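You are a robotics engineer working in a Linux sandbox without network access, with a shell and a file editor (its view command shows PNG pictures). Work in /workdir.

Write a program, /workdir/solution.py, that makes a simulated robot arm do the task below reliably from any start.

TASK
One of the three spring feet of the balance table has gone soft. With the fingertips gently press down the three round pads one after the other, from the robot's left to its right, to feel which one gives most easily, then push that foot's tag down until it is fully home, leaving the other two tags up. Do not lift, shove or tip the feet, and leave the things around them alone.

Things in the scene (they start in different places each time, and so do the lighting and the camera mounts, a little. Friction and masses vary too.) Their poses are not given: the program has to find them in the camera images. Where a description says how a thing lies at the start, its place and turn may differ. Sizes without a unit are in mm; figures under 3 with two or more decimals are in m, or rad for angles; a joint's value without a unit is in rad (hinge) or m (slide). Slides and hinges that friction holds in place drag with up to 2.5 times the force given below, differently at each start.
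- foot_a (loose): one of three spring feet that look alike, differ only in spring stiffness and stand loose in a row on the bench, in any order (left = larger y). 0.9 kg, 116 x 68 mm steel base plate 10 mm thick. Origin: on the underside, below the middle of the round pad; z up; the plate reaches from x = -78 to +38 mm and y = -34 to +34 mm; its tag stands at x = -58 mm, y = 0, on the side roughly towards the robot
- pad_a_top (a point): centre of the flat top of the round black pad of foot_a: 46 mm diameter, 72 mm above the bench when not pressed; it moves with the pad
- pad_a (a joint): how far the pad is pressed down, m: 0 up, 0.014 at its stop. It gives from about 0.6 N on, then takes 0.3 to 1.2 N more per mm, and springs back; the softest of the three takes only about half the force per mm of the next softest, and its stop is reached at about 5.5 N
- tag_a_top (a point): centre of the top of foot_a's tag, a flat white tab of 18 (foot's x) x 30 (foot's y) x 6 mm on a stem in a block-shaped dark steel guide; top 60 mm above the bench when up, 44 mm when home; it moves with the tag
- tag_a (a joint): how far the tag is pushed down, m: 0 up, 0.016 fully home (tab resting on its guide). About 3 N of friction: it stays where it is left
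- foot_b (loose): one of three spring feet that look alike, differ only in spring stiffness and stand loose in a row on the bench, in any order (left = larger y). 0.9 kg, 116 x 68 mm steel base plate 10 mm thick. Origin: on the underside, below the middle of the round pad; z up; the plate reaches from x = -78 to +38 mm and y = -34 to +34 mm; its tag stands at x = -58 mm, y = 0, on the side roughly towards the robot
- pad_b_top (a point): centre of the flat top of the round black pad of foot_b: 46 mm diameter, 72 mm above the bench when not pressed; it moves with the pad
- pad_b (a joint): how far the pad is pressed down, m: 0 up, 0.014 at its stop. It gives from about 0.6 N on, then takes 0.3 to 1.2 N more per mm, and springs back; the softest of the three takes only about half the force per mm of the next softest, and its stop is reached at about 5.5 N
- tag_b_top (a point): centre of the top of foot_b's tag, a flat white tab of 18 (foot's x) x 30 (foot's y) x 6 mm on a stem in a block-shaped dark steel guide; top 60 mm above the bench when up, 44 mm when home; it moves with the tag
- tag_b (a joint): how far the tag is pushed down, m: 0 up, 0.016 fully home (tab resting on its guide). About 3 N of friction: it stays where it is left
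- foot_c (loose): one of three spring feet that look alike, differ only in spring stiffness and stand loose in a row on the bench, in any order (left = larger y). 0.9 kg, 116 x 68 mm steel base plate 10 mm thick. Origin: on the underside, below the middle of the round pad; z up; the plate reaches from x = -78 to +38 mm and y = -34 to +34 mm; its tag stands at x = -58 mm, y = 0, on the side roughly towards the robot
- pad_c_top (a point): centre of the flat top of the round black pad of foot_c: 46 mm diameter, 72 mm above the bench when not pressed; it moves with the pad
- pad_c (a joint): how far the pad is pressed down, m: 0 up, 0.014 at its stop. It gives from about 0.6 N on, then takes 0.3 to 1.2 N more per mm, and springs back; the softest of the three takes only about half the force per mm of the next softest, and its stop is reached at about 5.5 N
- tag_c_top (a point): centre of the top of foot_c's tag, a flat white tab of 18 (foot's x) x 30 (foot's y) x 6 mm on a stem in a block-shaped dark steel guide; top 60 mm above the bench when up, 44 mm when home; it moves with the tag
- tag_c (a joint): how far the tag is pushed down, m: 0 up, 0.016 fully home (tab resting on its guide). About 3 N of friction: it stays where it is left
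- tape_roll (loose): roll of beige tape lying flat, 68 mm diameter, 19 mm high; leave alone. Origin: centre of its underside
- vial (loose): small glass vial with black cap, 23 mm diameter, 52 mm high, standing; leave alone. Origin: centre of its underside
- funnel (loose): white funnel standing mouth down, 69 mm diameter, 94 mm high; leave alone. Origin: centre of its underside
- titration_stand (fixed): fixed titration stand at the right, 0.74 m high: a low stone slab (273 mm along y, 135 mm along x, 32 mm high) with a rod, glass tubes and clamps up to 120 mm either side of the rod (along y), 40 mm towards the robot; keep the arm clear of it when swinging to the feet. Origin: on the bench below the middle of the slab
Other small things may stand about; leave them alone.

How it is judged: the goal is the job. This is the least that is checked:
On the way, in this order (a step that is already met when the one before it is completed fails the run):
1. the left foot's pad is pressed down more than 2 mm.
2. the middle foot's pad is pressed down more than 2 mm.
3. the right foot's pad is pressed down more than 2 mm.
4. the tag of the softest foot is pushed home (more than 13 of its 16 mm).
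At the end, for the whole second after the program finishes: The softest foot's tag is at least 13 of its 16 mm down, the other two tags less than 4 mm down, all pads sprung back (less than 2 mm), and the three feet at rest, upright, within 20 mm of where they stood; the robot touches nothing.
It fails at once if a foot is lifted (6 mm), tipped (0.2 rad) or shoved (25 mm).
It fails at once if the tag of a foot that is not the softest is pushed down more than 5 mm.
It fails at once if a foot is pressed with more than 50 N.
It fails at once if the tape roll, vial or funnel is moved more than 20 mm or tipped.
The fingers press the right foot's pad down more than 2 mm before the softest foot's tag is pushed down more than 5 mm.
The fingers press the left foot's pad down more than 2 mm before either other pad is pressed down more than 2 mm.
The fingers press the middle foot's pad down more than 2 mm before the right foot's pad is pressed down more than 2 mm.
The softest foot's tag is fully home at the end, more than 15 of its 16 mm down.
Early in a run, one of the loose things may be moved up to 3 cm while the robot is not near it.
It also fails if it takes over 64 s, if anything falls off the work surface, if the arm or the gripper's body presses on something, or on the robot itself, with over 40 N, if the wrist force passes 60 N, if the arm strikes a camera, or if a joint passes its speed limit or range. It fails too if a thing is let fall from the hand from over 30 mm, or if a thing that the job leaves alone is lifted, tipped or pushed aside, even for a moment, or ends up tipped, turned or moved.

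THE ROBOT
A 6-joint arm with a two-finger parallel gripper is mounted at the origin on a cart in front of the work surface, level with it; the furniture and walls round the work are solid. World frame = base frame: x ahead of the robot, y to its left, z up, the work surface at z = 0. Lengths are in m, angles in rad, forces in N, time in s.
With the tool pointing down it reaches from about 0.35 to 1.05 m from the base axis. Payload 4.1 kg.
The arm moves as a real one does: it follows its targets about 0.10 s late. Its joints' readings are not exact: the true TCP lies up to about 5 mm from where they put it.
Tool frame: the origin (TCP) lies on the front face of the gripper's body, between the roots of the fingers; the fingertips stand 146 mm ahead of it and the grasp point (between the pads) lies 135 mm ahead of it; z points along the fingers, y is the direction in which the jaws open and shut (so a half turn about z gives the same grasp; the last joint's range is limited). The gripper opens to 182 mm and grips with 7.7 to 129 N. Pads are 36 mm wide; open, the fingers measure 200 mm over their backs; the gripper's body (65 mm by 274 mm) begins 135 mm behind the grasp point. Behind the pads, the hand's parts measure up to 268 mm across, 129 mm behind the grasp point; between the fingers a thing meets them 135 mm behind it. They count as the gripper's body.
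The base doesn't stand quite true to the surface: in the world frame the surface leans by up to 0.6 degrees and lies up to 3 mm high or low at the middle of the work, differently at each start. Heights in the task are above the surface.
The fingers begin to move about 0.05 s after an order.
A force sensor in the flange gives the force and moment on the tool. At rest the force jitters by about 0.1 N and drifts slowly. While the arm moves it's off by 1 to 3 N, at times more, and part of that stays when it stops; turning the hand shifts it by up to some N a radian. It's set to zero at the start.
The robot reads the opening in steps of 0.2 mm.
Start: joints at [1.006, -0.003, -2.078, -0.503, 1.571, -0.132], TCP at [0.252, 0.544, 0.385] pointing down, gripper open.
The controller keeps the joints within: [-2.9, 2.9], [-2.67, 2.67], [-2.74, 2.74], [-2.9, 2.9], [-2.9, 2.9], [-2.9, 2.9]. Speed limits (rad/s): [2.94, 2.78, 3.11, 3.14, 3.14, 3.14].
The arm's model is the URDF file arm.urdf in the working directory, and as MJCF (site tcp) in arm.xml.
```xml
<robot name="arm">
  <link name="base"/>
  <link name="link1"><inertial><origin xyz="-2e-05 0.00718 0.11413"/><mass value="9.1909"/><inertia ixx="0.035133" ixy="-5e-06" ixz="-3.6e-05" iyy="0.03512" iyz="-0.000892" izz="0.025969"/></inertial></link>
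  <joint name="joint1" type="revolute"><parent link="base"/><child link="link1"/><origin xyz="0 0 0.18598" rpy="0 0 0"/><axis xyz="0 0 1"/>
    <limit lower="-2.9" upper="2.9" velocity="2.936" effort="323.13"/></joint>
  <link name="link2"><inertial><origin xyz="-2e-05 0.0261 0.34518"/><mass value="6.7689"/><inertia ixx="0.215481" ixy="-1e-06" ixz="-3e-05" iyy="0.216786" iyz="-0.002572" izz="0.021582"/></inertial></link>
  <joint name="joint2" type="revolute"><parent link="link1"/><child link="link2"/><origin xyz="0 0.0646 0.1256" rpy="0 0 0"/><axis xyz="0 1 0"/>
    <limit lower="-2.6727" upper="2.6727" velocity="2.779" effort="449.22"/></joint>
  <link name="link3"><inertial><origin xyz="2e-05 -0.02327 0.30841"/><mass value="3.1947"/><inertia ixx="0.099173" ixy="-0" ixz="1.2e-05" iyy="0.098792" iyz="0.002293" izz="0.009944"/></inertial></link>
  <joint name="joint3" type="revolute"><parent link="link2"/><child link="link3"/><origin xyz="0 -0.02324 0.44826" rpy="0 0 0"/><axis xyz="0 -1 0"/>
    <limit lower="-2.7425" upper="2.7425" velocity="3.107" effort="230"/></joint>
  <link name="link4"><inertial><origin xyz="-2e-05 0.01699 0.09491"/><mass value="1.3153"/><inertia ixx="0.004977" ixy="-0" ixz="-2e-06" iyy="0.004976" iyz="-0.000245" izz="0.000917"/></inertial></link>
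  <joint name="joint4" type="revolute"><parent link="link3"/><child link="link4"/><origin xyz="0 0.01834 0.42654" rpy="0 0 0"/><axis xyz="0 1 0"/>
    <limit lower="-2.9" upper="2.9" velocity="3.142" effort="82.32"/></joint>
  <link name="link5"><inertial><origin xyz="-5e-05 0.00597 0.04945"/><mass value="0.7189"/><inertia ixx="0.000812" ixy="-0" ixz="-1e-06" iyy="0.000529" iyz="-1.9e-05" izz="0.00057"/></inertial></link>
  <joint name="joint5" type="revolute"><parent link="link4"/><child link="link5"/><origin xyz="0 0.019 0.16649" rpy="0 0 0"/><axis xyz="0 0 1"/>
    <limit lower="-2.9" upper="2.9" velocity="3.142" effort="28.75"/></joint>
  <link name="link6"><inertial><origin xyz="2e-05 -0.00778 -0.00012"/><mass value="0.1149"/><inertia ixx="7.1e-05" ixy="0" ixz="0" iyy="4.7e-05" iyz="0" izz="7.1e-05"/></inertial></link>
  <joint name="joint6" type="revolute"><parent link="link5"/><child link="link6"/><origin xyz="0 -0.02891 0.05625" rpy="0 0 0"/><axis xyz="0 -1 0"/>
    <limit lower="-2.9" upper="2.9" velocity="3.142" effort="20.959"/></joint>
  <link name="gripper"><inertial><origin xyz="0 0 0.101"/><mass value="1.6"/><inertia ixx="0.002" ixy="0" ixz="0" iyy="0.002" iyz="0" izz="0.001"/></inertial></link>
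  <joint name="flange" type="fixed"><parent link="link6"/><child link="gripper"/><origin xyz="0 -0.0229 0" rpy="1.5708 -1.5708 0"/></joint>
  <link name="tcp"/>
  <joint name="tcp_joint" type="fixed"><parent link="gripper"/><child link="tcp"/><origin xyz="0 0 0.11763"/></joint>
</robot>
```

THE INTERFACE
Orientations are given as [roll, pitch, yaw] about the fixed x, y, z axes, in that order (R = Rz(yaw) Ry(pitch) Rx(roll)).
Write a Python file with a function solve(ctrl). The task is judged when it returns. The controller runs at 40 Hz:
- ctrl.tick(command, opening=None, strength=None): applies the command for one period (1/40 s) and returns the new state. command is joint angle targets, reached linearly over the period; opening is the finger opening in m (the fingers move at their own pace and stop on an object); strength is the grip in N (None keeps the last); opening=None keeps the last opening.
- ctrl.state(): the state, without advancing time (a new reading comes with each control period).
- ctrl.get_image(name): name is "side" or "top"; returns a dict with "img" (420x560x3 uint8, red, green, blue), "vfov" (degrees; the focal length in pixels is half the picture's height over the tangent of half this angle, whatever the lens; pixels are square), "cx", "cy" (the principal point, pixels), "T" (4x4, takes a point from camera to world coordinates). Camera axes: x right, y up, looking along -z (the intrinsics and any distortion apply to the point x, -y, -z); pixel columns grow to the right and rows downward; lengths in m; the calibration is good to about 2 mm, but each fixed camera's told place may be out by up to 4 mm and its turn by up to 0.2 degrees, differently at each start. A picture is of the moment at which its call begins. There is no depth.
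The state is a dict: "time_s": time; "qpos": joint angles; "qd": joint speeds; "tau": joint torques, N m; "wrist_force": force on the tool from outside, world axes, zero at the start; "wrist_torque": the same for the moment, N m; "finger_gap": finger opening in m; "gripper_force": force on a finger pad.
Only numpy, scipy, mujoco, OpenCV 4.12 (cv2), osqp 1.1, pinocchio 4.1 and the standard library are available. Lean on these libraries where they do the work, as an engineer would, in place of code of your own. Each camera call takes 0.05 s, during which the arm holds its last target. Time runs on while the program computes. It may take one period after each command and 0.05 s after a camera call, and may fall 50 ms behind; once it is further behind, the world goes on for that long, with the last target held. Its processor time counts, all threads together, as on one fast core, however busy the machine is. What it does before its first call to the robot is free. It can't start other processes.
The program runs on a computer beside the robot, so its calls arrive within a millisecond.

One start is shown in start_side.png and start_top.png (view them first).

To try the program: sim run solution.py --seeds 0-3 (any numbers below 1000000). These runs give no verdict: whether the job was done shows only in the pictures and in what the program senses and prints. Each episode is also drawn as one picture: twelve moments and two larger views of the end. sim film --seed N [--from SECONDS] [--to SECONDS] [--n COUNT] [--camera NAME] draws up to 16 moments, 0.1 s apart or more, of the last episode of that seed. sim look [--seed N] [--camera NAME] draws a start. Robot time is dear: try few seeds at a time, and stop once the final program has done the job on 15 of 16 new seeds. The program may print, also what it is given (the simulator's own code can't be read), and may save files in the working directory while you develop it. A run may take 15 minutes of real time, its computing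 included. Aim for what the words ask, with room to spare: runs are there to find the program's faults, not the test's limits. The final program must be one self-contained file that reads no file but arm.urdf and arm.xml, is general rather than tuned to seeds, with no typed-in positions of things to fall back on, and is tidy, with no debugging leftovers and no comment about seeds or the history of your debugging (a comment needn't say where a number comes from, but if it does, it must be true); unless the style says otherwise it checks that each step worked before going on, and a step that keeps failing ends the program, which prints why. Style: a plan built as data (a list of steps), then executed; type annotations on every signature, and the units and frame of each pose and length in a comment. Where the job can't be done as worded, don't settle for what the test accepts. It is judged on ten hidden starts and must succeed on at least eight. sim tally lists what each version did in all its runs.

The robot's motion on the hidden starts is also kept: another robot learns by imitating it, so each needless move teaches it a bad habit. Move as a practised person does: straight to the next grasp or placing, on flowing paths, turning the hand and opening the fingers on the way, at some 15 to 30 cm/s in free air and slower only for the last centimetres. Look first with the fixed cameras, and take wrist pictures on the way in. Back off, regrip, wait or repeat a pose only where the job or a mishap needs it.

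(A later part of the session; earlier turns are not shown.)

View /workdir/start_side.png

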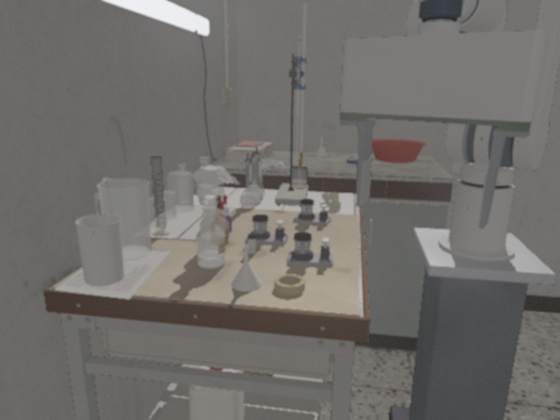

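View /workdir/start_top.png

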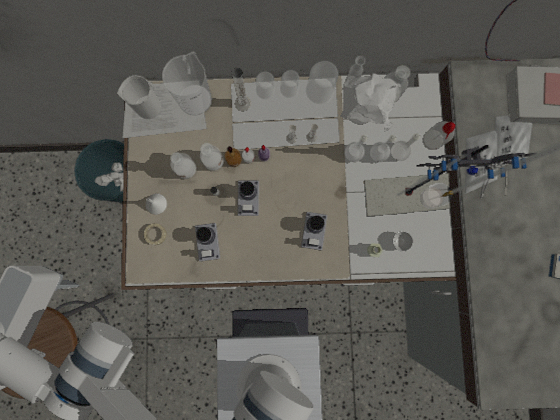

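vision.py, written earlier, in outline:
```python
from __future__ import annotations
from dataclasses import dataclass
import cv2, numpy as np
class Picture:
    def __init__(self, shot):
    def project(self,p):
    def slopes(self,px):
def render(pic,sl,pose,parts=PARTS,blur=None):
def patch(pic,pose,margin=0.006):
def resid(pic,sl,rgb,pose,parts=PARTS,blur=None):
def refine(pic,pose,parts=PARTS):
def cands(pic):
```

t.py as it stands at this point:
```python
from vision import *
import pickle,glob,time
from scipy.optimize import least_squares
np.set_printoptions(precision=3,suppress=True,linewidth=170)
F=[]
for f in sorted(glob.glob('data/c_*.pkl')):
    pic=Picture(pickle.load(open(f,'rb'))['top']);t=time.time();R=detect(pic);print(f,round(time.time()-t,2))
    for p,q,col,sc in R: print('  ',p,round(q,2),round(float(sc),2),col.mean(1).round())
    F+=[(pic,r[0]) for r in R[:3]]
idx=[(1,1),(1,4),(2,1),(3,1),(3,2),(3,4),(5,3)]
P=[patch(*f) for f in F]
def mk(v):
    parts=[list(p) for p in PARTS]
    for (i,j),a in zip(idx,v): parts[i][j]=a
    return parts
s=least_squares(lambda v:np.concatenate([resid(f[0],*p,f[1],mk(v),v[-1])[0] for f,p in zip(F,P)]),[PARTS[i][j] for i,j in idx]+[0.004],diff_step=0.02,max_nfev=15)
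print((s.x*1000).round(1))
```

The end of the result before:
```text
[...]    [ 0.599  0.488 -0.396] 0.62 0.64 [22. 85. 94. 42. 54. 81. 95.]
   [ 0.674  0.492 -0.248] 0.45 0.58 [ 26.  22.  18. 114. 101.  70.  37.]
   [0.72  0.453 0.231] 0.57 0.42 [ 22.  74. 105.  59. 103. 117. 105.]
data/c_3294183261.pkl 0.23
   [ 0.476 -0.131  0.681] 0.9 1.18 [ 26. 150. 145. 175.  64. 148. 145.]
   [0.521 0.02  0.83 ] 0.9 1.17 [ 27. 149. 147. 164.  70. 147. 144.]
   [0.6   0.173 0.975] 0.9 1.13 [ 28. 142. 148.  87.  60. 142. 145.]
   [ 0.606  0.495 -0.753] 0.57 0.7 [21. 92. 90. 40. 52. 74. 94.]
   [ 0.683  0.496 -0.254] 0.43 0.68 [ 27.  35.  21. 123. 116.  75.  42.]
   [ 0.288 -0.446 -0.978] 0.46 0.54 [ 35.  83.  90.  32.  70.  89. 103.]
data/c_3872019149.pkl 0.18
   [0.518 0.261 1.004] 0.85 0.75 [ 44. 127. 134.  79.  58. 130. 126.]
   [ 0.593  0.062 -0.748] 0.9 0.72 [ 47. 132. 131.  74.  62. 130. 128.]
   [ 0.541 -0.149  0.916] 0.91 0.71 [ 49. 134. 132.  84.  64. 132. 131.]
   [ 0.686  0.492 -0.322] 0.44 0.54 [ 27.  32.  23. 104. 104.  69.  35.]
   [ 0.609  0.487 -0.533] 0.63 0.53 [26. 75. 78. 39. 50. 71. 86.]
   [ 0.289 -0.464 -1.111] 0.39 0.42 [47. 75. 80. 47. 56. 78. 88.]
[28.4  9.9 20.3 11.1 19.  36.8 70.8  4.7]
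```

```bash
cd /workdir; cat > watch.py <<'E'
import numpy as np, cv2, pickle, zlib
def solve(ctrl):
    q=ctrl.state()['qpos']; prev=None; first=None
    while ctrl.state()['time_s']<9:
        t=ctrl.state()['time_s']; s=ctrl.get_image('top')
        g=cv2.GaussianBlur(s['img'].astype(np.float32).mean(2),(0,0),1.2)
        if prev is not None:
            m=np.abs(g-prev)[120:290,120:380]>12
            if m.sum()>5:
                y,x=np.nonzero(m); print('t %.2f changed %d at'%(t,m.sum()),round(x.mean()+120),round(y.mean()+120))
        else: first=s
        prev=g
        for _ in range(8): ctrl.tick(q)
    k=zlib.crc32(np.array(s['T']).tobytes())
    pickle.dump({'top':first,'last':s},open(f'data/c_{k}.pkl','wb')); print(k)
E
sim run watch.py --seeds 12-19
cat > t.py <<'E'
import vision
from vision import *
import pickle,glob,time
np.set_printoptions(precision=3,suppress=True,linewidth=170)
PARTS[1:]=[[0,0.029,0,0.010,0.022],[0,0.020,0,0.022,0.062],[-0.058,0.011,0.019,0.010,0.038],[-0.058,0.009,0.015,0.057,0.060],[0,0.023,0,0.063,0.072]]
free=vision.resid
G=np.array([27,170,40,70,55,120,125.])
def fixed(pic,sl,rgb,pose,parts=PARTS,blur=None):
    t=render(pic,sl,pose,parts,blur)@G;t-=t.mean();c=rgb-rgb.mean(0)
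    g=t@c/(t@t)
    return (np.outer(t,g)-c).ravel(),g[None]
vision.resid=fixed
C=[];tiles=[]
for f in sorted(glob.glob('data/c_*.pkl')):
    pic=Picture(pickle.load(open(f,'rb'))['top']);t=time.time();R=detect(pic);print(f,round(time.time()-t,2),[round(r[1],2) for r in R[3:]])
    for p,q,col,sc in R[:3]:
        vision.resid=free;p2,q2,c2=refine(pic,p);vision.resid=fixed
        print('  ',p,round(q,2),round(float(sc),2),((p2-p)*1000).round(1),round(q2,2),c2.mean(1).round());C.append(c2)
print(np.median(C,0).round())
E
OMP_NUM_THREADS=1 python t.py
```

```text
seed 12: ran (10.3 s)
  peaks (forces smoothed over 0.04 s; joint_speed as a share of its limit): {'wrist_N': 0.02, 'joint_speed': 0.0}
  printed:
    72484556
seed 13: ran (10.3 s)
  peaks (forces smoothed over 0.04 s; joint_speed as a share of its limit): {'wrist_N': 0.03, 'joint_speed': 0.0}
  printed:
    697729738
seed 14: ran (10.3 s)
  peaks (forces smoothed over 0.04 s; joint_speed as a share of its limit): {'wrist_N': 0.04, 'joint_speed': 0.0}
  printed:
    3851940477
seed 15: ran (10.3 s)
  peaks (forces smoothed over 0.04 s; joint_speed as a share of its limit): {'wrist_N': 0.03, 'joint_speed': 0.0}
  printed:
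    2536953568
seed 16: ran (10.3 s)
  peaks (forces smoothed over 0.04 s; joint_speed as a share of its limit): {'wrist_N': 0.03, 'joint_speed': 0.0}
  printed:
    1529133137
seed 17: ran (10.3 s)
  peaks (forces smoothed over 0.04 s; joint_speed as a share of its limit): {'wrist_N': 0.04, 'joint_speed': 0.0}
  printed:
    3632751405
seed 18: ran (10.3 s)
  peaks (forces smoothed over 0.04 s; joint_speed as a share of its limit): {'wrist_N': 0.04, 'joint_speed': 0.0}
  printed:
    2313299664
seed 19: ran (10.3 s)
  peaks (forces smoothed over 0.04 s; joint_speed as a share of its limit): {'wrist_N': 0.02, 'joint_speed': 0.0}
  printed:
    2813435524
seed 12 drawn, picture: /workdir/pics/film_20_12.png
seed 13 drawn, picture: /workdir/pics/film_20_13.png
seed 14 drawn, picture: /workdir/pics/film_20_14.png
seed 15 drawn, picture: /workdir/pics/film_20_15.png
seed 16 drawn, picture: /workdir/pics/film_20_16.png
seed 17 drawn, picture: /workdir/pics/film_20_17.png
seed 18 drawn, picture: /workdir/pics/film_20_18.png
seed 19 drawn, picture: /workdir/pics/film_20_19.png
8 run
data/c_1016765911.pkl 0.24 [np.float64(0.41), np.float64(0.1), np.float64(0.25)]
   [ 0.516  0.048 -0.217] 0.83 1.17 [-0.2  0.1  5.8] 0.87 [ 27. 157.  60. 199.  66. 140. 146.]
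   [ 0.632 -0.107  0.865] 0.75 1.15 [ 0.1 -0.1 33.6] 0.91 [ 27. 151. 148.  85.  59. 146. 144.]
   [ 0.587  0.186 -0.338] 0.84 1.12 [-0.   0.1  5.1] 0.87 [ 28. 160.  41.  82.  53. 135. 142.]
data/c_1061182885.pkl 0.25 [np.float64(0.45), np.float64(0.08), np.float64(0.29)]
   [ 0.475 -0.126 -0.031] 0.79 1.16 [ -0.1   0.1 -14.4] 0.87 [ 29. 158.  80. 191.  75. 150. 144.]
   [ 0.628 -0.01   0.858] 0.73 1.13 [ 0.1 -0.1 14.7] 0.89 [ 30. 148. 144. 104.  61. 149. 145.]
   [ 0.514  0.256 -0.789] 0.69 1.12 [-0.6  0.2 46.5] 0.89 [ 30. 149. 150.  83.  52. 152. 144.]
data/c_1116028049.pkl 0.26 [np.float64(0.47), np.float64(0.09), np.float64(0.33)]
   [ 0.517  0.222 -0.236] 0.74 1.08 [-0.  -0.2  1.9] 0.74 [ 22. 167.  36.  43.  45. 111. 126.]
   [ 0.52   0.109 -0.222] 0.73 1.05 [-0.  -0.2  0.7] 0.74 [ 23. 166.  40.  58.  52. 109. 123.]
   [ 0.558 -0.096 -0.24 ] 0.75 1.03 [-0.1 -0.  -1.3] 0.77 [ 23. 160.  56. 108.  54. 108. 119.]
data/c_1529133137.pkl 0.2 [np.float64(0.39), np.float64(0.07), np.float64(0.3)]
   [ 0.519 -0.149  0.818] 0.76 1.15 [-0.1 -0.  43.3] 0.9 [ 27. 149. 145.  75.  54. 146. 142.]
   [ 0.595  0.076 -0.832] 0.75 1.15 [  0.3  -0.1 176.2] 0.9 [ 27. 145. 145.  69.  49. 142. 139.]
   [0.495 0.244 0.24 ] 0.85 1.14 [-0.2  0.1  7.7] 0.87 [ 28. 161.  38.  76.  47. 135. 143.]
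data/c_1765031573.pkl 0.23 [np.float64(0.09), np.float64(0.21), np.float64(0.47)]
   [ 0.514 -0.01   0.107] 0.85 0.75 [-0.1 -0.1 -2.3] 0.88 [ 47. 164.  69. 160.  74. 123. 135.]
   [ 0.486 -0.126  0.729] 0.77 0.75 [-0.1  0.2 28.1] 0.89 [ 48. 142. 141. 152.  68. 134. 137.]
   [ 0.577  0.21  -0.102] 0.86 0.68 [ 0.  -0.   1.6] 0.89 [ 47. 161.  68.  85.  72. 116. 131.]
data/c_189192418.pkl 0.21 [np.float64(0.4), np.float64(0.08), np.float64(0.24)]
   [0.532 0.029 0.015] 0.83 1.08 [-0.1 -0.  -0.6] 0.84 [ 28. 167.  52. 111.  65. 126. 130.]
   [ 0.552 -0.192  0.687] 0.75 1.05 [ -0.1  -0.  146.9] 0.89 [ 29. 136. 136.  82.  58. 130. 133.]
   [ 0.541  0.167 -0.073] 0.84 1.03 [0.1 0.1 2.1] 0.85 [ 28. 166.  51.  85.  51. 123. 127.]
data/c_2142030263.pkl 0.21 [np.float64(0.1), np.float64(0.45), np.float64(0.38)]
   [ 0.571  0.053 -0.837] 0.75 1.05 [ 0.1 -0.1  5.7] 0.88 [ 23. 124. 127.  87.  46. 115. 120.]
   [ 0.557 -0.102  0.831] 0.75 1.03 [ -0.1  -0.1 -75. ] 0.83 [ 24. 126. 117.  66.  45. 115. 120.]
   [0.588 0.19  0.86 ] 0.64 1.0 [  0.4   0.4 -53.9] 0.82 [ 25. 114. 123.  63.  48. 112. 114.]
data/c_2279357177.pkl 0.23 [np.float64(0.08), np.float64(0.44), np.float64(0.29)]
   [0.496 0.026 0.206] 0.84 1.18 [-0.1 -0.1 -0.9] 0.87 [ 19. 138.  59. 146.  56. 114. 123.]
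   [ 0.539 -0.098  0.702] 0.79 1.18 [ 0.1 -0.1 10.2] 0.89 [ 19. 129. 118.  90.  48. 123. 120.]
   [ 0.555  0.207 -0.326] 0.85 1.14 [-0.   0.   4.1] 0.87 [ 19. 142.  34.  51.  46. 109. 122.]
data/c_2313299664.pkl 0.23 [np.float64(0.4), np.float64(0.08), np.float64(0.25)]
   [ 0.543 -0.146  0.126] 0.86 1.08 [-0.1  0.  -0.6] 0.88 [ 25. 155.  60.  87.  65. 117. 124.]
   [ 0.612  0.099 -0.761] 0.7 1.05 [-0.  -0.2 16. ] 0.87 [ 24. 115. 120.  65.  52. 121. 117.]
   [ 0.517  0.28  -0.263] 0.83 1.05 [0.  0.2 4.9] 0.85 [ 24. 154.  37.  61.  44. 112. 127.]
data/c_2368502102.pkl 0.23 [np.float64(0.08), np.float64(0.4), np.float64(0.3)]
   [ 0.471 -0.108 -0.879] 0.76 1.1 [ -0.1   0.1 -84.8] 0.89 [ 27. 141. 142. 127.  54. 136. 137.]
   [ 0.605  0.033 -0.807] 0.73 1.07 [   0.2   -0.1 -114.4] 0.89 [ 28. 142. 144.  54.  45. 137. 139.]
   [ 0.545  0.266 -0.291] 0.81 1.03 [-0.2  0.   4.1] 0.83 [ 27. 156.  32.  65.  44. 119. 138.]
data/c_2536953568.pkl 0.22 [np.float64(0.4), np.float64(0.33), np.float64(0.09)]
   [ 0.478 -0.112  0.862] 0.79 0.74 [ -0.1  -0.1 106.2] 0.9 [ 55. 151. 152. 161.  81. 148. 148.]
   [ 0.507  0.004 -0.839] 0.77 0.72 [  -0.    -0.1 -193. ] 0.9 [ 56. 150. 151. 164.  82. 148. 146.]
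   [ 0.51   0.207 -0.393] 0.82 0.7 [-0.1  0.1  8.6] 0.85 [ 57. 153.  73.  97.  79. 144. 146.]
data/c_2813435524.pkl 0.32 [np.float64(0.31), np.float64(0.08), np.float64(0.07)]
   [ 0.56  -0.049 -0.877] 0.75 0.85 [   0.     0.  -112.8] 0.89 [ 40. 134. 134. 110.  66. 131. 128.]
   [ 0.521  0.088 -0.298] 0.84 0.75 [-0.1 -0.  -0.3] 0.85 [ 45. 154.  70.  96.  72. 124. 127.]
   [ 0.485  0.206 -0.037] 0.87 0.73 [-0.  0.  1.] 0.89 [ 46. 153.  62.  78.  68. 121. 127.]
data/c_2831386596.pkl 0.26 [np.float64(0.06), np.float64(0.43), np.float64(0.38)]
   [ 0.55  -0.123 -0.398] 0.86 1.07 [-0.1  0.1  2.6] 0.88 [ 27. 156.  59. 114.  59. 121. 125.]
   [ 0.567  0.025 -0.848] 0.75 1.07 [ 0.1  0.  92.5] 0.86 [ 27. 128. 131. 100.  53. 129. 125.]
   [ 0.569  0.186 -0.395] 0.82 1.0 [0.  0.1 4.1] 0.83 [ 27. 162.  36.  71.  46. 123. 124.]
data/c_2894792887.pkl 0.21 [np.float64(0.45), np.float64(0.08), np.float64(0.34)]
   [ 0.511  0.033 -0.871] 0.71 1.05 [-0.   0.2 -8.7] 0.83 [ 23. 126. 127.  85.  51. 122. 118.]
   [ 0.535  0.206 -0.494] 0.76 1.04 [-0.  -0.   1.3] 0.77 [ 24. 150.  39.  55.  49. 111. 114.]
   [ 0.582 -0.144 -0.399] 0.75 1.03 [0.  0.2 2.1] 0.76 [ 25. 147.  48.  71.  53. 111. 111.]
data/c_3294183261.pkl 0.2 [np.float64(0.45), np.float64(0.07), np.float64(0.35)]
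   [ 0.477 -0.131  0.724] 0.79 1.18 [ -0.2  -0.2 -44.2] 0.9 [ 26. 150. 146. 175.  64. 148. 145.]
   [0.521 0.02  0.887] 0.75 1.17 [ -0.2  -0.2 -58.5] 0.9 [ 27. 149. 147. 164.  70. 147. 144.]
   [ 0.6    0.173 -0.456] 0.83 1.13 [-0.1  0.1  5.5] 0.86 [ 28. 158.  53.  87.  60. 139. 141.]
data/c_3632751405.pkl 0.2 [np.float64(0.08), np.float64(0.44), np.float64(0.42)]
   [0.508 0.013 0.881] 0.73 0.76 [  0.3   0.4 134.6] 0.88 [ 40. 116. 113.  62.  55. 117. 114.]
   [0.581 0.157 0.859] 0.62 0.72 [  1.4   1.7 185.6] 0.85 [ 39. 115. 115.  59.  49. 114. 110.]
   [ 0.606 -0.159 -0.838] 0.67 0.72 [ 0.5 -0.6 35.8] 0.84 [ 41. 112. 116.  66.  51. 115. 113.]
data/c_3851940477.pkl 0.2 [np.float64(0.43), np.float64(0.09), np.float64(0.09)]
   [ 0.508 -0.09   0.243] 0.79 1.14 [-0.1  0.1  1.9] 0.81 [ 23. 172.  56. 138.  65. 117. 133.]
   [0.583 0.019 0.133] 0.83 1.11 [-0.  -0.1 -0.7] 0.86 [ 23. 170.  59. 108.  61. 116. 133.]
   [ 0.608  0.177 -0.329] 0.86 1.05 [ 0.  -0.   1.7] 0.88 [ 25. 166.  52.  97.  58. 117. 131.]
data/c_3872019149.pkl 0.19 [np.float64(0.12), np.float64(0.41), np.float64(0.29)]
   [ 0.518  0.26  -0.079] 0.8 0.75 [-0.1  0.2  8.9] 0.83 [ 44. 138.  49.  78.  59. 122. 129.]
   [ 0.593  0.062 -0.783] 0.75 0.72 [ 0.2 -0.1 43.4] 0.9 [ 47. 132. 131.  74.  62. 130. 128.]
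   [ 0.541 -0.149  0.798] 0.76 0.71 [ -0.1  -0.1 113.7] 0.91 [ 49. 134. 132.  84.  64. 132. 131.]
data/c_697729738.pkl 0.2 [np.float64(0.2), np.float64(0.4), np.float64(0.41)]
   [ 0.498  0.101 -0.31 ] 0.85 0.78 [-0.  -0.  -0.3] 0.87 [ 44. 163.  63. 120.  70. 129. 126.]
   [ 0.642 -0.044  0.833] 0.71 0.76 [0.2 0.1 1.3] 0.88 [ 45. 131. 130.  80.  65. 132. 127.]
   [0.575 0.294 0.193] 0.86 0.73 [-0.   0.1  2. ] 0.88 [ 43. 157.  58.  68.  60. 121. 123.]
data/c_72484556.pkl 0.19 [np.float64(0.08), np.float64(0.46), np.float64(0.42)]
   [0.554 0.001 0.87 ] 0.74 1.23 [  -0.2   -0.  -189.3] 0.89 [ 25. 145. 142. 119.  70. 149. 141.]
   [ 0.619 -0.157  0.841] 0.74 1.23 [   0.1    0.1 -153.4] 0.88 [ 24. 147. 144.  76.  60. 151. 140.]
   [0.477 0.283 0.121] 0.82 1.15 [-0.  -0.1  5.4] 0.86 [ 26. 161.  57.  83.  62. 143. 137.]
[[ 27.  27.  27.]
 [153. 154. 142.]
 [ 77.  77.  75.]
 [ 84.  85.  86.]
 [ 57.  58.  60.]
 [125. 124. 124.]
 [136. 132. 120.]]
```

```bash
cd /workdir; cat > solution.py <<'E'
"""Feel the three spring feet from left to right and push the softest one's tag home.

The feet are found by fitting a model of a foot to the top camera's picture. Each pad
is pressed with the shut fingertips, and its stiffness is the slope of wrist force
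over travel. Units are m, rad, N and s. Positions are in the world (= base) frame
unless a comment says otherwise; "tip" is the point between the fingertips' ends.
"""
from __future__ import annotations

from dataclasses import dataclass
from typing import Any, Callable

import cv2
import mujoco
import numpy as np
from scipy.interpolate import BPoly
from scipy.spatial.transform import Rotation

Array = np.ndarray

# Robot
PERIOD = 1 / 40           # s, control period
TIP_AHEAD = 0.146         # m, tip ahead of the TCP along tool z
SHUT = 0.002              # m, finger opening for pressing

# Foot (m, foot frame: origin on the bench below the pad's centre, z up)
PAD_RADIUS = 0.023
PAD_TOP = 0.072
TAG_X = -0.058
TAG_TOP = 0.060
TAG_TRAVEL = 0.016
PLATE_X = (-0.078, 0.038)
PLATE_HALF_Y = 0.034
PRELOAD = 0.6             # N, force at which a pad begins to give

# Motion
AIR_SPEED = 0.28          # m/s
AIR_ACCEL = 0.8           # m/s^2, along and across the path
FEEL_SPEED = 0.018        # m/s, while pressing
SEAT_SPEED = 0.004        # m/s, for the end of the tag's travel


class StepFailed(Exception):
    """A step did not have the effect it should have."""


# ---------------------------------------------------------------- seeing the feet

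@dataclass(frozen=True)
class Part:
    """An upright box, or a cylinder if half_y is None. Lengths in m, foot frame."""
    centre_x: float
    half_x: float
    half_y: float | None
    bottom: float
    top: float
    rgb: tuple[int, int, int]   # typical colour in the top camera


FOOT_PARTS = (  # nearest to the top camera first
    Part(0.0, PAD_RADIUS, None, 0.063, PAD_TOP, (27, 27, 27)),      # pad
    Part(TAG_X, 0.009, 0.015, 0.057, TAG_TOP, (162, 162, 156)),     # tab
    Part(TAG_X, 0.011, 0.019, 0.010, 0.038, (48, 49, 53)),          # guide
    Part(0.0, 0.020, None, 0.022, 0.063, (78, 79, 83)),             # spring
    Part(0.0, 0.029, None, 0.010, 0.022, (56, 57, 61)),             # collar
    Part(-0.020, 0.058, PLATE_HALF_Y, 0.0, 0.010, (118, 119, 127)),  # plate
)
BENCH_RGB = (135, 130, 116)
GOOD_FIT = 0.6            # share of a patch's variance that the model must explain


def turn(yaw: float) -> Array:
    """The 2x2 rotation by yaw (rad)."""
    return np.array([[np.cos(yaw), -np.sin(yaw)], [np.sin(yaw), np.cos(yaw)]])


class Picture:
    """A top camera picture. A foot's pose is (x, y, yaw): m, m, rad, world frame."""

    def __init__(self, shot: dict[str, Any]) -> None:
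        self.rgb = np.asarray(shot["img"], np.float32)
        self.focal = len(self.rgb) / 2 / np.tan(np.radians(shot["vfov"]) / 2)  # pixels
        self.centre = np.array([shot["cx"], shot["cy"]])                       # pixels
        camera = np.asarray(shot["T"])
        self.axes, self.eye = camera[:3, :3], camera[:3, 3]                    # world, m

    def project(self, points: Array) -> Array:
        """Pixel (column, row) of points (m, world)."""
        local = (points - self.eye) @ self.axes
        return self.centre + self.focal * local[..., :2] * [-1, 1] / local[..., 2:]

    def patch(self, poses: Array) -> tuple[Array, Array]:
        """Ray slopes (d(x, y)/dz, world) and colours of the pixels round feet at poses."""
        margin = 0.007  # m of bench round the plate
        corners = np.array([(x, y) for x in (PLATE_X[0] - margin, PLATE_X[1] + margin)
                            for y in (-PLATE_HALF_Y - margin, PLATE_HALF_Y + margin)])
        outline = np.vstack([corners @ turn(yaw).T + (x, y) for x, y, yaw in poses])
        outline = self.project(np.c_[outline, np.zeros(len(outline))])
        mask = np.zeros(self.rgb.shape[:2], np.uint8)
        cv2.fillConvexPoly(mask, cv2.convexHull(np.round(outline).astype(np.int32)), 1)
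        pixels = cv2.findNonZero(mask)[:, 0]
        local = np.c_[(pixels - self.centre) * [1, -1] / self.focal, -np.ones(len(pixels))]
        rays = local @ self.axes.T
        return rays[:, :2] / rays[:, 2:], self.rgb[pixels[:, 1], pixels[:, 0]]

    def misfit(self, patch: tuple[Array, Array], pose: Array, blur: float = 0.005) -> Array:
        """Model minus picture, lighting fitted; its squares sum to the unexplained share.

        blur is the width (m) of the model's edges.
        """
        slopes, seen = patch
        slopes = slopes @ turn(pose[2])
        on_bench = (self.eye[:2] - pose[:2]) @ turn(pose[2]) - slopes * self.eye[2]  # m, foot
        clear = np.ones(len(slopes))
        shares = []
        for part in FOOT_PARTS:
            z = np.linspace(part.bottom, part.top, 3)[:, None]
            x = on_bench[:, 0] + z * slopes[:, 0] - part.centre_x
            y = on_bench[:, 1] + z * slopes[:, 1]
            if part.half_y is None:
                outside = np.sqrt(x * x + y * y) - part.half_x
            else:
                outside = np.maximum(abs(x) - part.half_x, abs(y) - part.half_y)
            shares.append(clear * np.clip(0.5 - outside.min(0) / blur, 0, 1))
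            clear = clear - shares[-1]
        colours = np.array([part.rgb for part in FOOT_PARTS] + [BENCH_RGB], float)
        model = np.column_stack(shares + [clear]) @ colours
        model, seen = (model - model.mean(0)).ravel(), (seen - seen.mean(0)).ravel()
        gain = max(model @ seen, 0.0) / (model @ model)
        return (gain * model - seen) / (np.linalg.norm(seen) + 1e-6)

    def dark_discs(self, low: Array, high: Array, count: int) -> list[Array]:
        """The likeliest pad centres (x, y) between the corners low and high (m, world)."""
        cell, rim = 0.003, 14  # m per grid cell; cells of surroundings round a centre
        axes = [np.arange(a - rim * cell, b + rim * cell, cell) for a, b in zip(low, high)]
        grid = np.stack(np.meshgrid(*axes, [PAD_TOP], indexing="ij"), -1)[:, :, 0]
        flat = cv2.remap(self.rgb, self.project(grid).astype(np.float32), None,
                         cv2.INTER_LINEAR, borderMode=cv2.BORDER_REPLICATE)
        radius = cell * np.hypot(*np.mgrid[-rim:rim + 1, -rim:rim + 1])
        disc, ring = radius < PAD_RADIUS, (radius > 0.032) & (radius < rim * cell)
        score = cv2.filter2D(np.log(flat.max(2) + 20), -1, ring / ring.sum() - disc / disc.sum())
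        score, grid = score[rim:-rim, rim:-rim].copy(), grid[rim:-rim, rim:-rim]
        centres = []
        for _ in range(count):
            row, column = np.unravel_index(score.argmax(), score.shape)
            centres.append(grid[row, column, :2])
            cv2.circle(score, (int(column), int(row)), rim, -np.inf, -1)
        return centres

    def fit_foot(self, centre: Array, yaws: Array) -> tuple[Array, float]:
        """Pose and quality (0..1) of a foot with its pad near centre (m), turned near a yaw."""
        guesses = np.array([(*centre, yaw) for yaw in yaws])
        patch = self.patch(guesses)
        pose = min(guesses, key=lambda guess: np.linalg.norm(self.misfit(patch, guess, 0.008)))
        patch = self.patch(pose[None])
        nudges = np.array([0.0005, 0.0005, 0.01])  # m, m, rad
        for _ in range(5):
            error = self.misfit(patch, pose)
            slope = np.column_stack([self.misfit(patch, pose + d) - error for d in np.diag(nudges)])
            pose = pose - nudges * np.clip(np.linalg.lstsq(slope, error, rcond=None)[0], -8, 8)
        return pose, 1 - float(np.sum(self.misfit(patch, pose) ** 2))

    def find_feet(self) -> list[Array]:
        """Poses of the three feet, from left to right."""
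        reach = np.array([0.35, -0.45]), np.array([0.90, 0.45])  # m, world: searched area
        fits = [self.fit_foot(centre, np.linspace(-0.9, 0.9, 13))
                for centre in self.dark_discs(*reach, count=5)]
        fits = sorted(fits, key=lambda fit: -fit[1])[:3]
        if fits[-1][1] < GOOD_FIT:
            raise StepFailed("fewer than three feet are visible")
        return sorted((pose for pose, _ in fits), key=lambda pose: -pose[1])

    def find_again(self, pose: Array) -> Array | None:
        """Pose of the foot last seen at pose, or None if it is hidden."""
        shift = 0.045  # m, furthest it is looked for
        centre, = self.dark_discs(pose[:2] - shift, pose[:2] + shift, count=1)
        found, quality = self.fit_foot(centre, pose[2] + np.linspace(-0.3, 0.3, 5))
        return found if quality >= GOOD_FIT else None


# ---------------------------------------------------------------- moving the arm

class Arm:
    """Moves the tip with the tool pointing down; yaw is the jaws' direction from world x."""

    def __init__(self, ctrl: Any) -> None:
        self.ctrl = ctrl
        self.model = mujoco.MjModel.from_xml_path("arm.xml")
        self.data = mujoco.MjData(self.model)
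        self.state = ctrl.state()
        self.joints = np.array(self.state["qpos"])   # rad, last target
        self.target, axes = self.tip_pose(self.joints)  # m, world: last tip target
        self.yaw = float(np.arctan2(axes[1, 1], axes[0, 1]))  # rad, last target

    def tip_pose(self, joints: Array) -> tuple[Array, Array]:
        """Tip position (m, world) and tool axes at the joint angles (rad)."""
        self.data.qpos[:] = joints
        mujoco.mj_kinematics(self.model, self.data)
        axes = self.data.site("tcp").xmat.reshape(3, 3).copy()
        return self.data.site("tcp").xpos + TIP_AHEAD * axes[:, 2], axes

    def height(self) -> float:
        """The tip's z (m, world) by the joints' readings."""
        return float(self.tip_pose(self.state["qpos"])[0][2])

    def force(self) -> float:
        """Upward force on the tool (N), with the sensor's offset in it."""
        return float(self.state["wrist_force"][2])

    def command(self, tip: Array, yaw: float) -> None:
        """Send the tip (m, world) and yaw (rad) as the target for one period."""
        c, s = np.cos(yaw), np.sin(yaw)
        wanted = np.array([[-s, c, 0], [c, s, 0], [0, 0, -1]])
        jacobian = np.zeros((6, 6))
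        for _ in range(3):
            at, axes = self.tip_pose(self.joints)
            mujoco.mj_comPos(self.model, self.data)
            mujoco.mj_jac(self.model, self.data, jacobian[:3], jacobian[3:], at,
                          self.model.body("gripper").id)
            error = np.r_[tip - at, Rotation.from_matrix(wanted @ axes.T).as_rotvec()]
            self.joints = self.joints + np.linalg.solve(jacobian, error)
        self.target, self.yaw = np.array(tip), yaw
        self.state = self.ctrl.tick(self.joints, opening=SHUT)

    def sink(self, speed: float) -> None:
        """Move straight down at speed (m/s) for one period."""
        self.command(self.target - (0, 0, speed * PERIOD), self.yaw)

    def glide(self, controls: list[Array], yaw: float, end_speed: float) -> None:
        """Follow a Bezier curve from the present target through controls (m, world).

        The hand turns to yaw (rad) on the way and arrives at end_speed (m/s).
        """
        curve = BPoly(np.array([self.target, *controls])[:, None], [0, 1])
        u = np.linspace(0, 1, 300)
        first, second = curve(u, 1), curve(u, 2)
        bend = np.linalg.norm(np.cross(first, second), axis=1) / np.linalg.norm(first, axis=1) ** 3
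        lengths = np.linalg.norm(np.diff(curve(u), axis=0), axis=1)
        speed = np.minimum(AIR_SPEED, np.sqrt(AIR_ACCEL / (bend + 1e-9)))
        speed[0], speed[-1] = 0.0, end_speed
        for i, length in enumerate(lengths):
            speed[i + 1] = min(speed[i + 1], np.sqrt(speed[i] ** 2 + 2 * AIR_ACCEL * length))
        for i, length in reversed(list(enumerate(lengths))):
            speed[i] = min(speed[i], np.sqrt(speed[i + 1] ** 2 + 2 * AIR_ACCEL * length))
        times = np.r_[0, np.cumsum(2 * lengths / (speed[:-1] + speed[1:]))]
        ticks = np.linspace(0, times[-1], int(np.ceil(times[-1] / PERIOD)) + 1)[1:]
        start_yaw = self.yaw
        for at in np.interp(ticks, times, u):
            self.command(curve(at), start_yaw + (yaw - start_yaw) * at * at * (3 - 2 * at))
E
cat > t.py <<'E'
from solution import *
import pickle,glob,time
np.set_printoptions(precision=3,suppress=True,linewidth=170)
tiles=[]
for f in sorted(glob.glob('data/c_*.pkl')):
    pic=Picture(pickle.load(open(f,'rb'))['top']);t=time.time();F=pic.find_feet();t1=time.time()-t
    t=time.time();G=[pic.find_again(p+[.021,-.021,.1]) for p in F];t2=(time.time()-t)/3
    q=[pic.fit_foot(c,np.linspace(-.9,.9,13))[1] for c in pic.dark_discs([.35,-.45],[.9,.45],5)]
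    print(round(t1,3),round(t2,3),np.array(q),np.abs(np.array(G)-F).max(0)*1000,np.array(F)[:,2])
    im=cv2.resize(pic.rgb[160:270,160:350,::-1].astype(np.uint8),None,fx=2.5,fy=2.5,interpolation=cv2.INTER_CUBIC)
    for p in F:
        for P in(np.r_[p[:2],PAD_TOP],np.r_[p[:2]+turn(p[2])@[TAG_X,0],TAG_TOP]):
            cv2.circle(im,tuple(((pic.project(P)-[160,160]+.5)*2.5-.5).round().astype(int).tolist()),2,(0,0,255),-1)
    tiles.append(im)
cv2.imwrite('z1.png',np.vstack([np.hstack(tiles[i:i+4]) for i in range(0,20,4)]))
E
OMP_NUM_THREADS=1 python t.py
cat > probe.py <<'E'
import pickle,zlib
E
cat solution.py > probe.py; cat >> probe.py <<'E'
import pickle
def solve(ctrl):
    arm=Arm(ctrl); shot=ctrl.get_image('top'); F=Picture(shot).find_feet(); print(F,ctrl.state()['time_s'])
    log=[];imgs=[]; oc=arm.command
    def cmd(t,y):
        oc(t,y); log.append([arm.state['time_s'],t[2],arm.height(),*arm.state['wrist_force']])
    arm.command=cmd
    up=np.array([0,0,1.])
    for i,p in enumerate(F):
        g=np.r_[p[:2],PAD_TOP+0.014]
        if i==0: arm.glide([arm.target+(g-arm.target)*[.5,.5,0],g+up*.12,g],0,FEEL_SPEED)
        else: arm.glide([arm.target+up*.075,g+up*.05,g],0,FEEL_SPEED)
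        while arm.target[2]>PAD_TOP-0.008: arm.sink(FEEL_SPEED)
        for _ in range(12): arm.sink(0)
        imgs.append((ctrl.get_image('top'),ctrl.get_image('side')))
    arm.glide([arm.target+up*.02,arm.target+up*.04,arm.target+up*.06],0,0)
    pickle.dump((log,imgs,F),open('data/p_%d.pkl'%int(F[0][0]*1e4),'wb'))
E
sim run probe.py --seeds 0-1
```

View /workdir/z1.png

```text
0.118 0.012 [0.851 0.859 0.858 0.324 0.368] [0.028 0.099 1.456] [-0.333 -0.214 -0.009]
0.083 0.012 [0.828 0.838 0.83  0.132 0.346] [ 0.06   0.188 18.53 ] [ 0.163 -0.196 -0.033]
0.084 0.012 [0.712 0.726 0.764 0.328 0.313] [ 0.067  0.441 15.481] [-0.231 -0.214 -0.218]
0.089 0.014 [0.822 0.859 0.755 0.32  0.355] [ 0.029  0.381 14.254] [ 0.242  0.233 -0.055]
0.08 0.011 [0.834 0.865 0.873 0.434 0.33 ] [0.003 0.053 1.489] [-0.098  0.114 -0.235]
0.086 0.011 [0.831 0.842 0.847 0.418 0.282] [0.032 0.061 5.495] [-0.072  0.015 -0.262]
0.085 0.012 [0.847 0.83  0.839 0.332 0.277] [0.02  0.078 4.48 ] [-0.094  0.266  0.067]
0.083 0.012 [0.858 0.846 0.863 0.26  0.313] [ 0.058  0.373 29.842] [-0.321  0.207 -0.174]
0.087 0.014 [0.875 0.852 0.877 0.344 0.263] [0.041 0.079 3.21 ] [-0.252  0.147  0.136]
0.082 0.011 [0.806 0.719 0.812 0.331 0.306] [ 0.197  0.287 23.549] [-0.293 -0.062  0.248]
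0.084 0.012 [0.801 0.809 0.837 0.299 0.291] [ 0.069  0.144 11.279] [-0.376  0.132 -0.132]
0.086 0.012 [0.846 0.849 0.883 0.432 0.314] [0.02  0.046 1.696] [-0.035 -0.293  0.129]
0.084 0.012 [0.822 0.873 0.822 0.305 0.319] [0.011 0.018 4.61 ] [-0.393  0.133 -0.388]
0.092 0.015 [0.711 0.758 0.758 0.283 0.178] [0.018 0.02  1.378] [-0.489 -0.014 -0.386]
0.085 0.012 [0.823 0.832 0.859 0.306 0.327] [0.17  0.301 7.481] [-0.44  -0.306 -0.217]
0.084 0.012 [0.776 0.796 0.806 0.392 0.337] [ 0.078  0.152 21.282] [-0.119 -0.01   0.192]
0.085 0.012 [0.798 0.844 0.875 0.319 0.293] [0.012 0.027 0.44 ] [-0.326  0.138  0.252]
0.083 0.012 [0.817 0.743 0.773 0.308 0.3  ] [ 0.189  0.167 67.3  ] [-0.07   0.104  0.074]
0.084 0.011 [0.858 0.736 0.868 0.12  0.292] [ 0.193  0.156 53.235] [ 0.198 -0.314  0.222]
0.08 0.011 [0.816 0.818 0.843 0.323 0.306] [  0.514   0.283 191.701] [ 0.134 -0.437 -0.195]
seed 0: ran (11.2 s)
  peaks (forces smoothed over 0.04 s; joint_speed as a share of its limit): {'wrist_N': 10.48, 'joint_speed': 0.25}
  printed:
    [array([ 0.56862272,  0.18605249, -0.39339249]), array([0.56778126, 0.02519193, 0.13332607]), array([ 0.55031029, -0.12286489, -0.3877723 ])] 0.05
seed 1: ran (11.22 s)
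  peaks (forces smoothed over 0.04 s; joint_speed as a share of its limit): {'wrist_N': 7.47, 'joint_speed': 0.24}
  printed:
    [array([ 0.58857235,  0.19001433, -0.09362439]), array([0.57097344, 0.052977  , 0.2655201 ]), array([ 0.55766709, -0.1018425 ,  0.06749847])] 0.05
seed 0 drawn, picture: /workdir/pics/film_22_0.png
seed 1 drawn, picture: /workdir/pics/film_22_1.png
2 run
```

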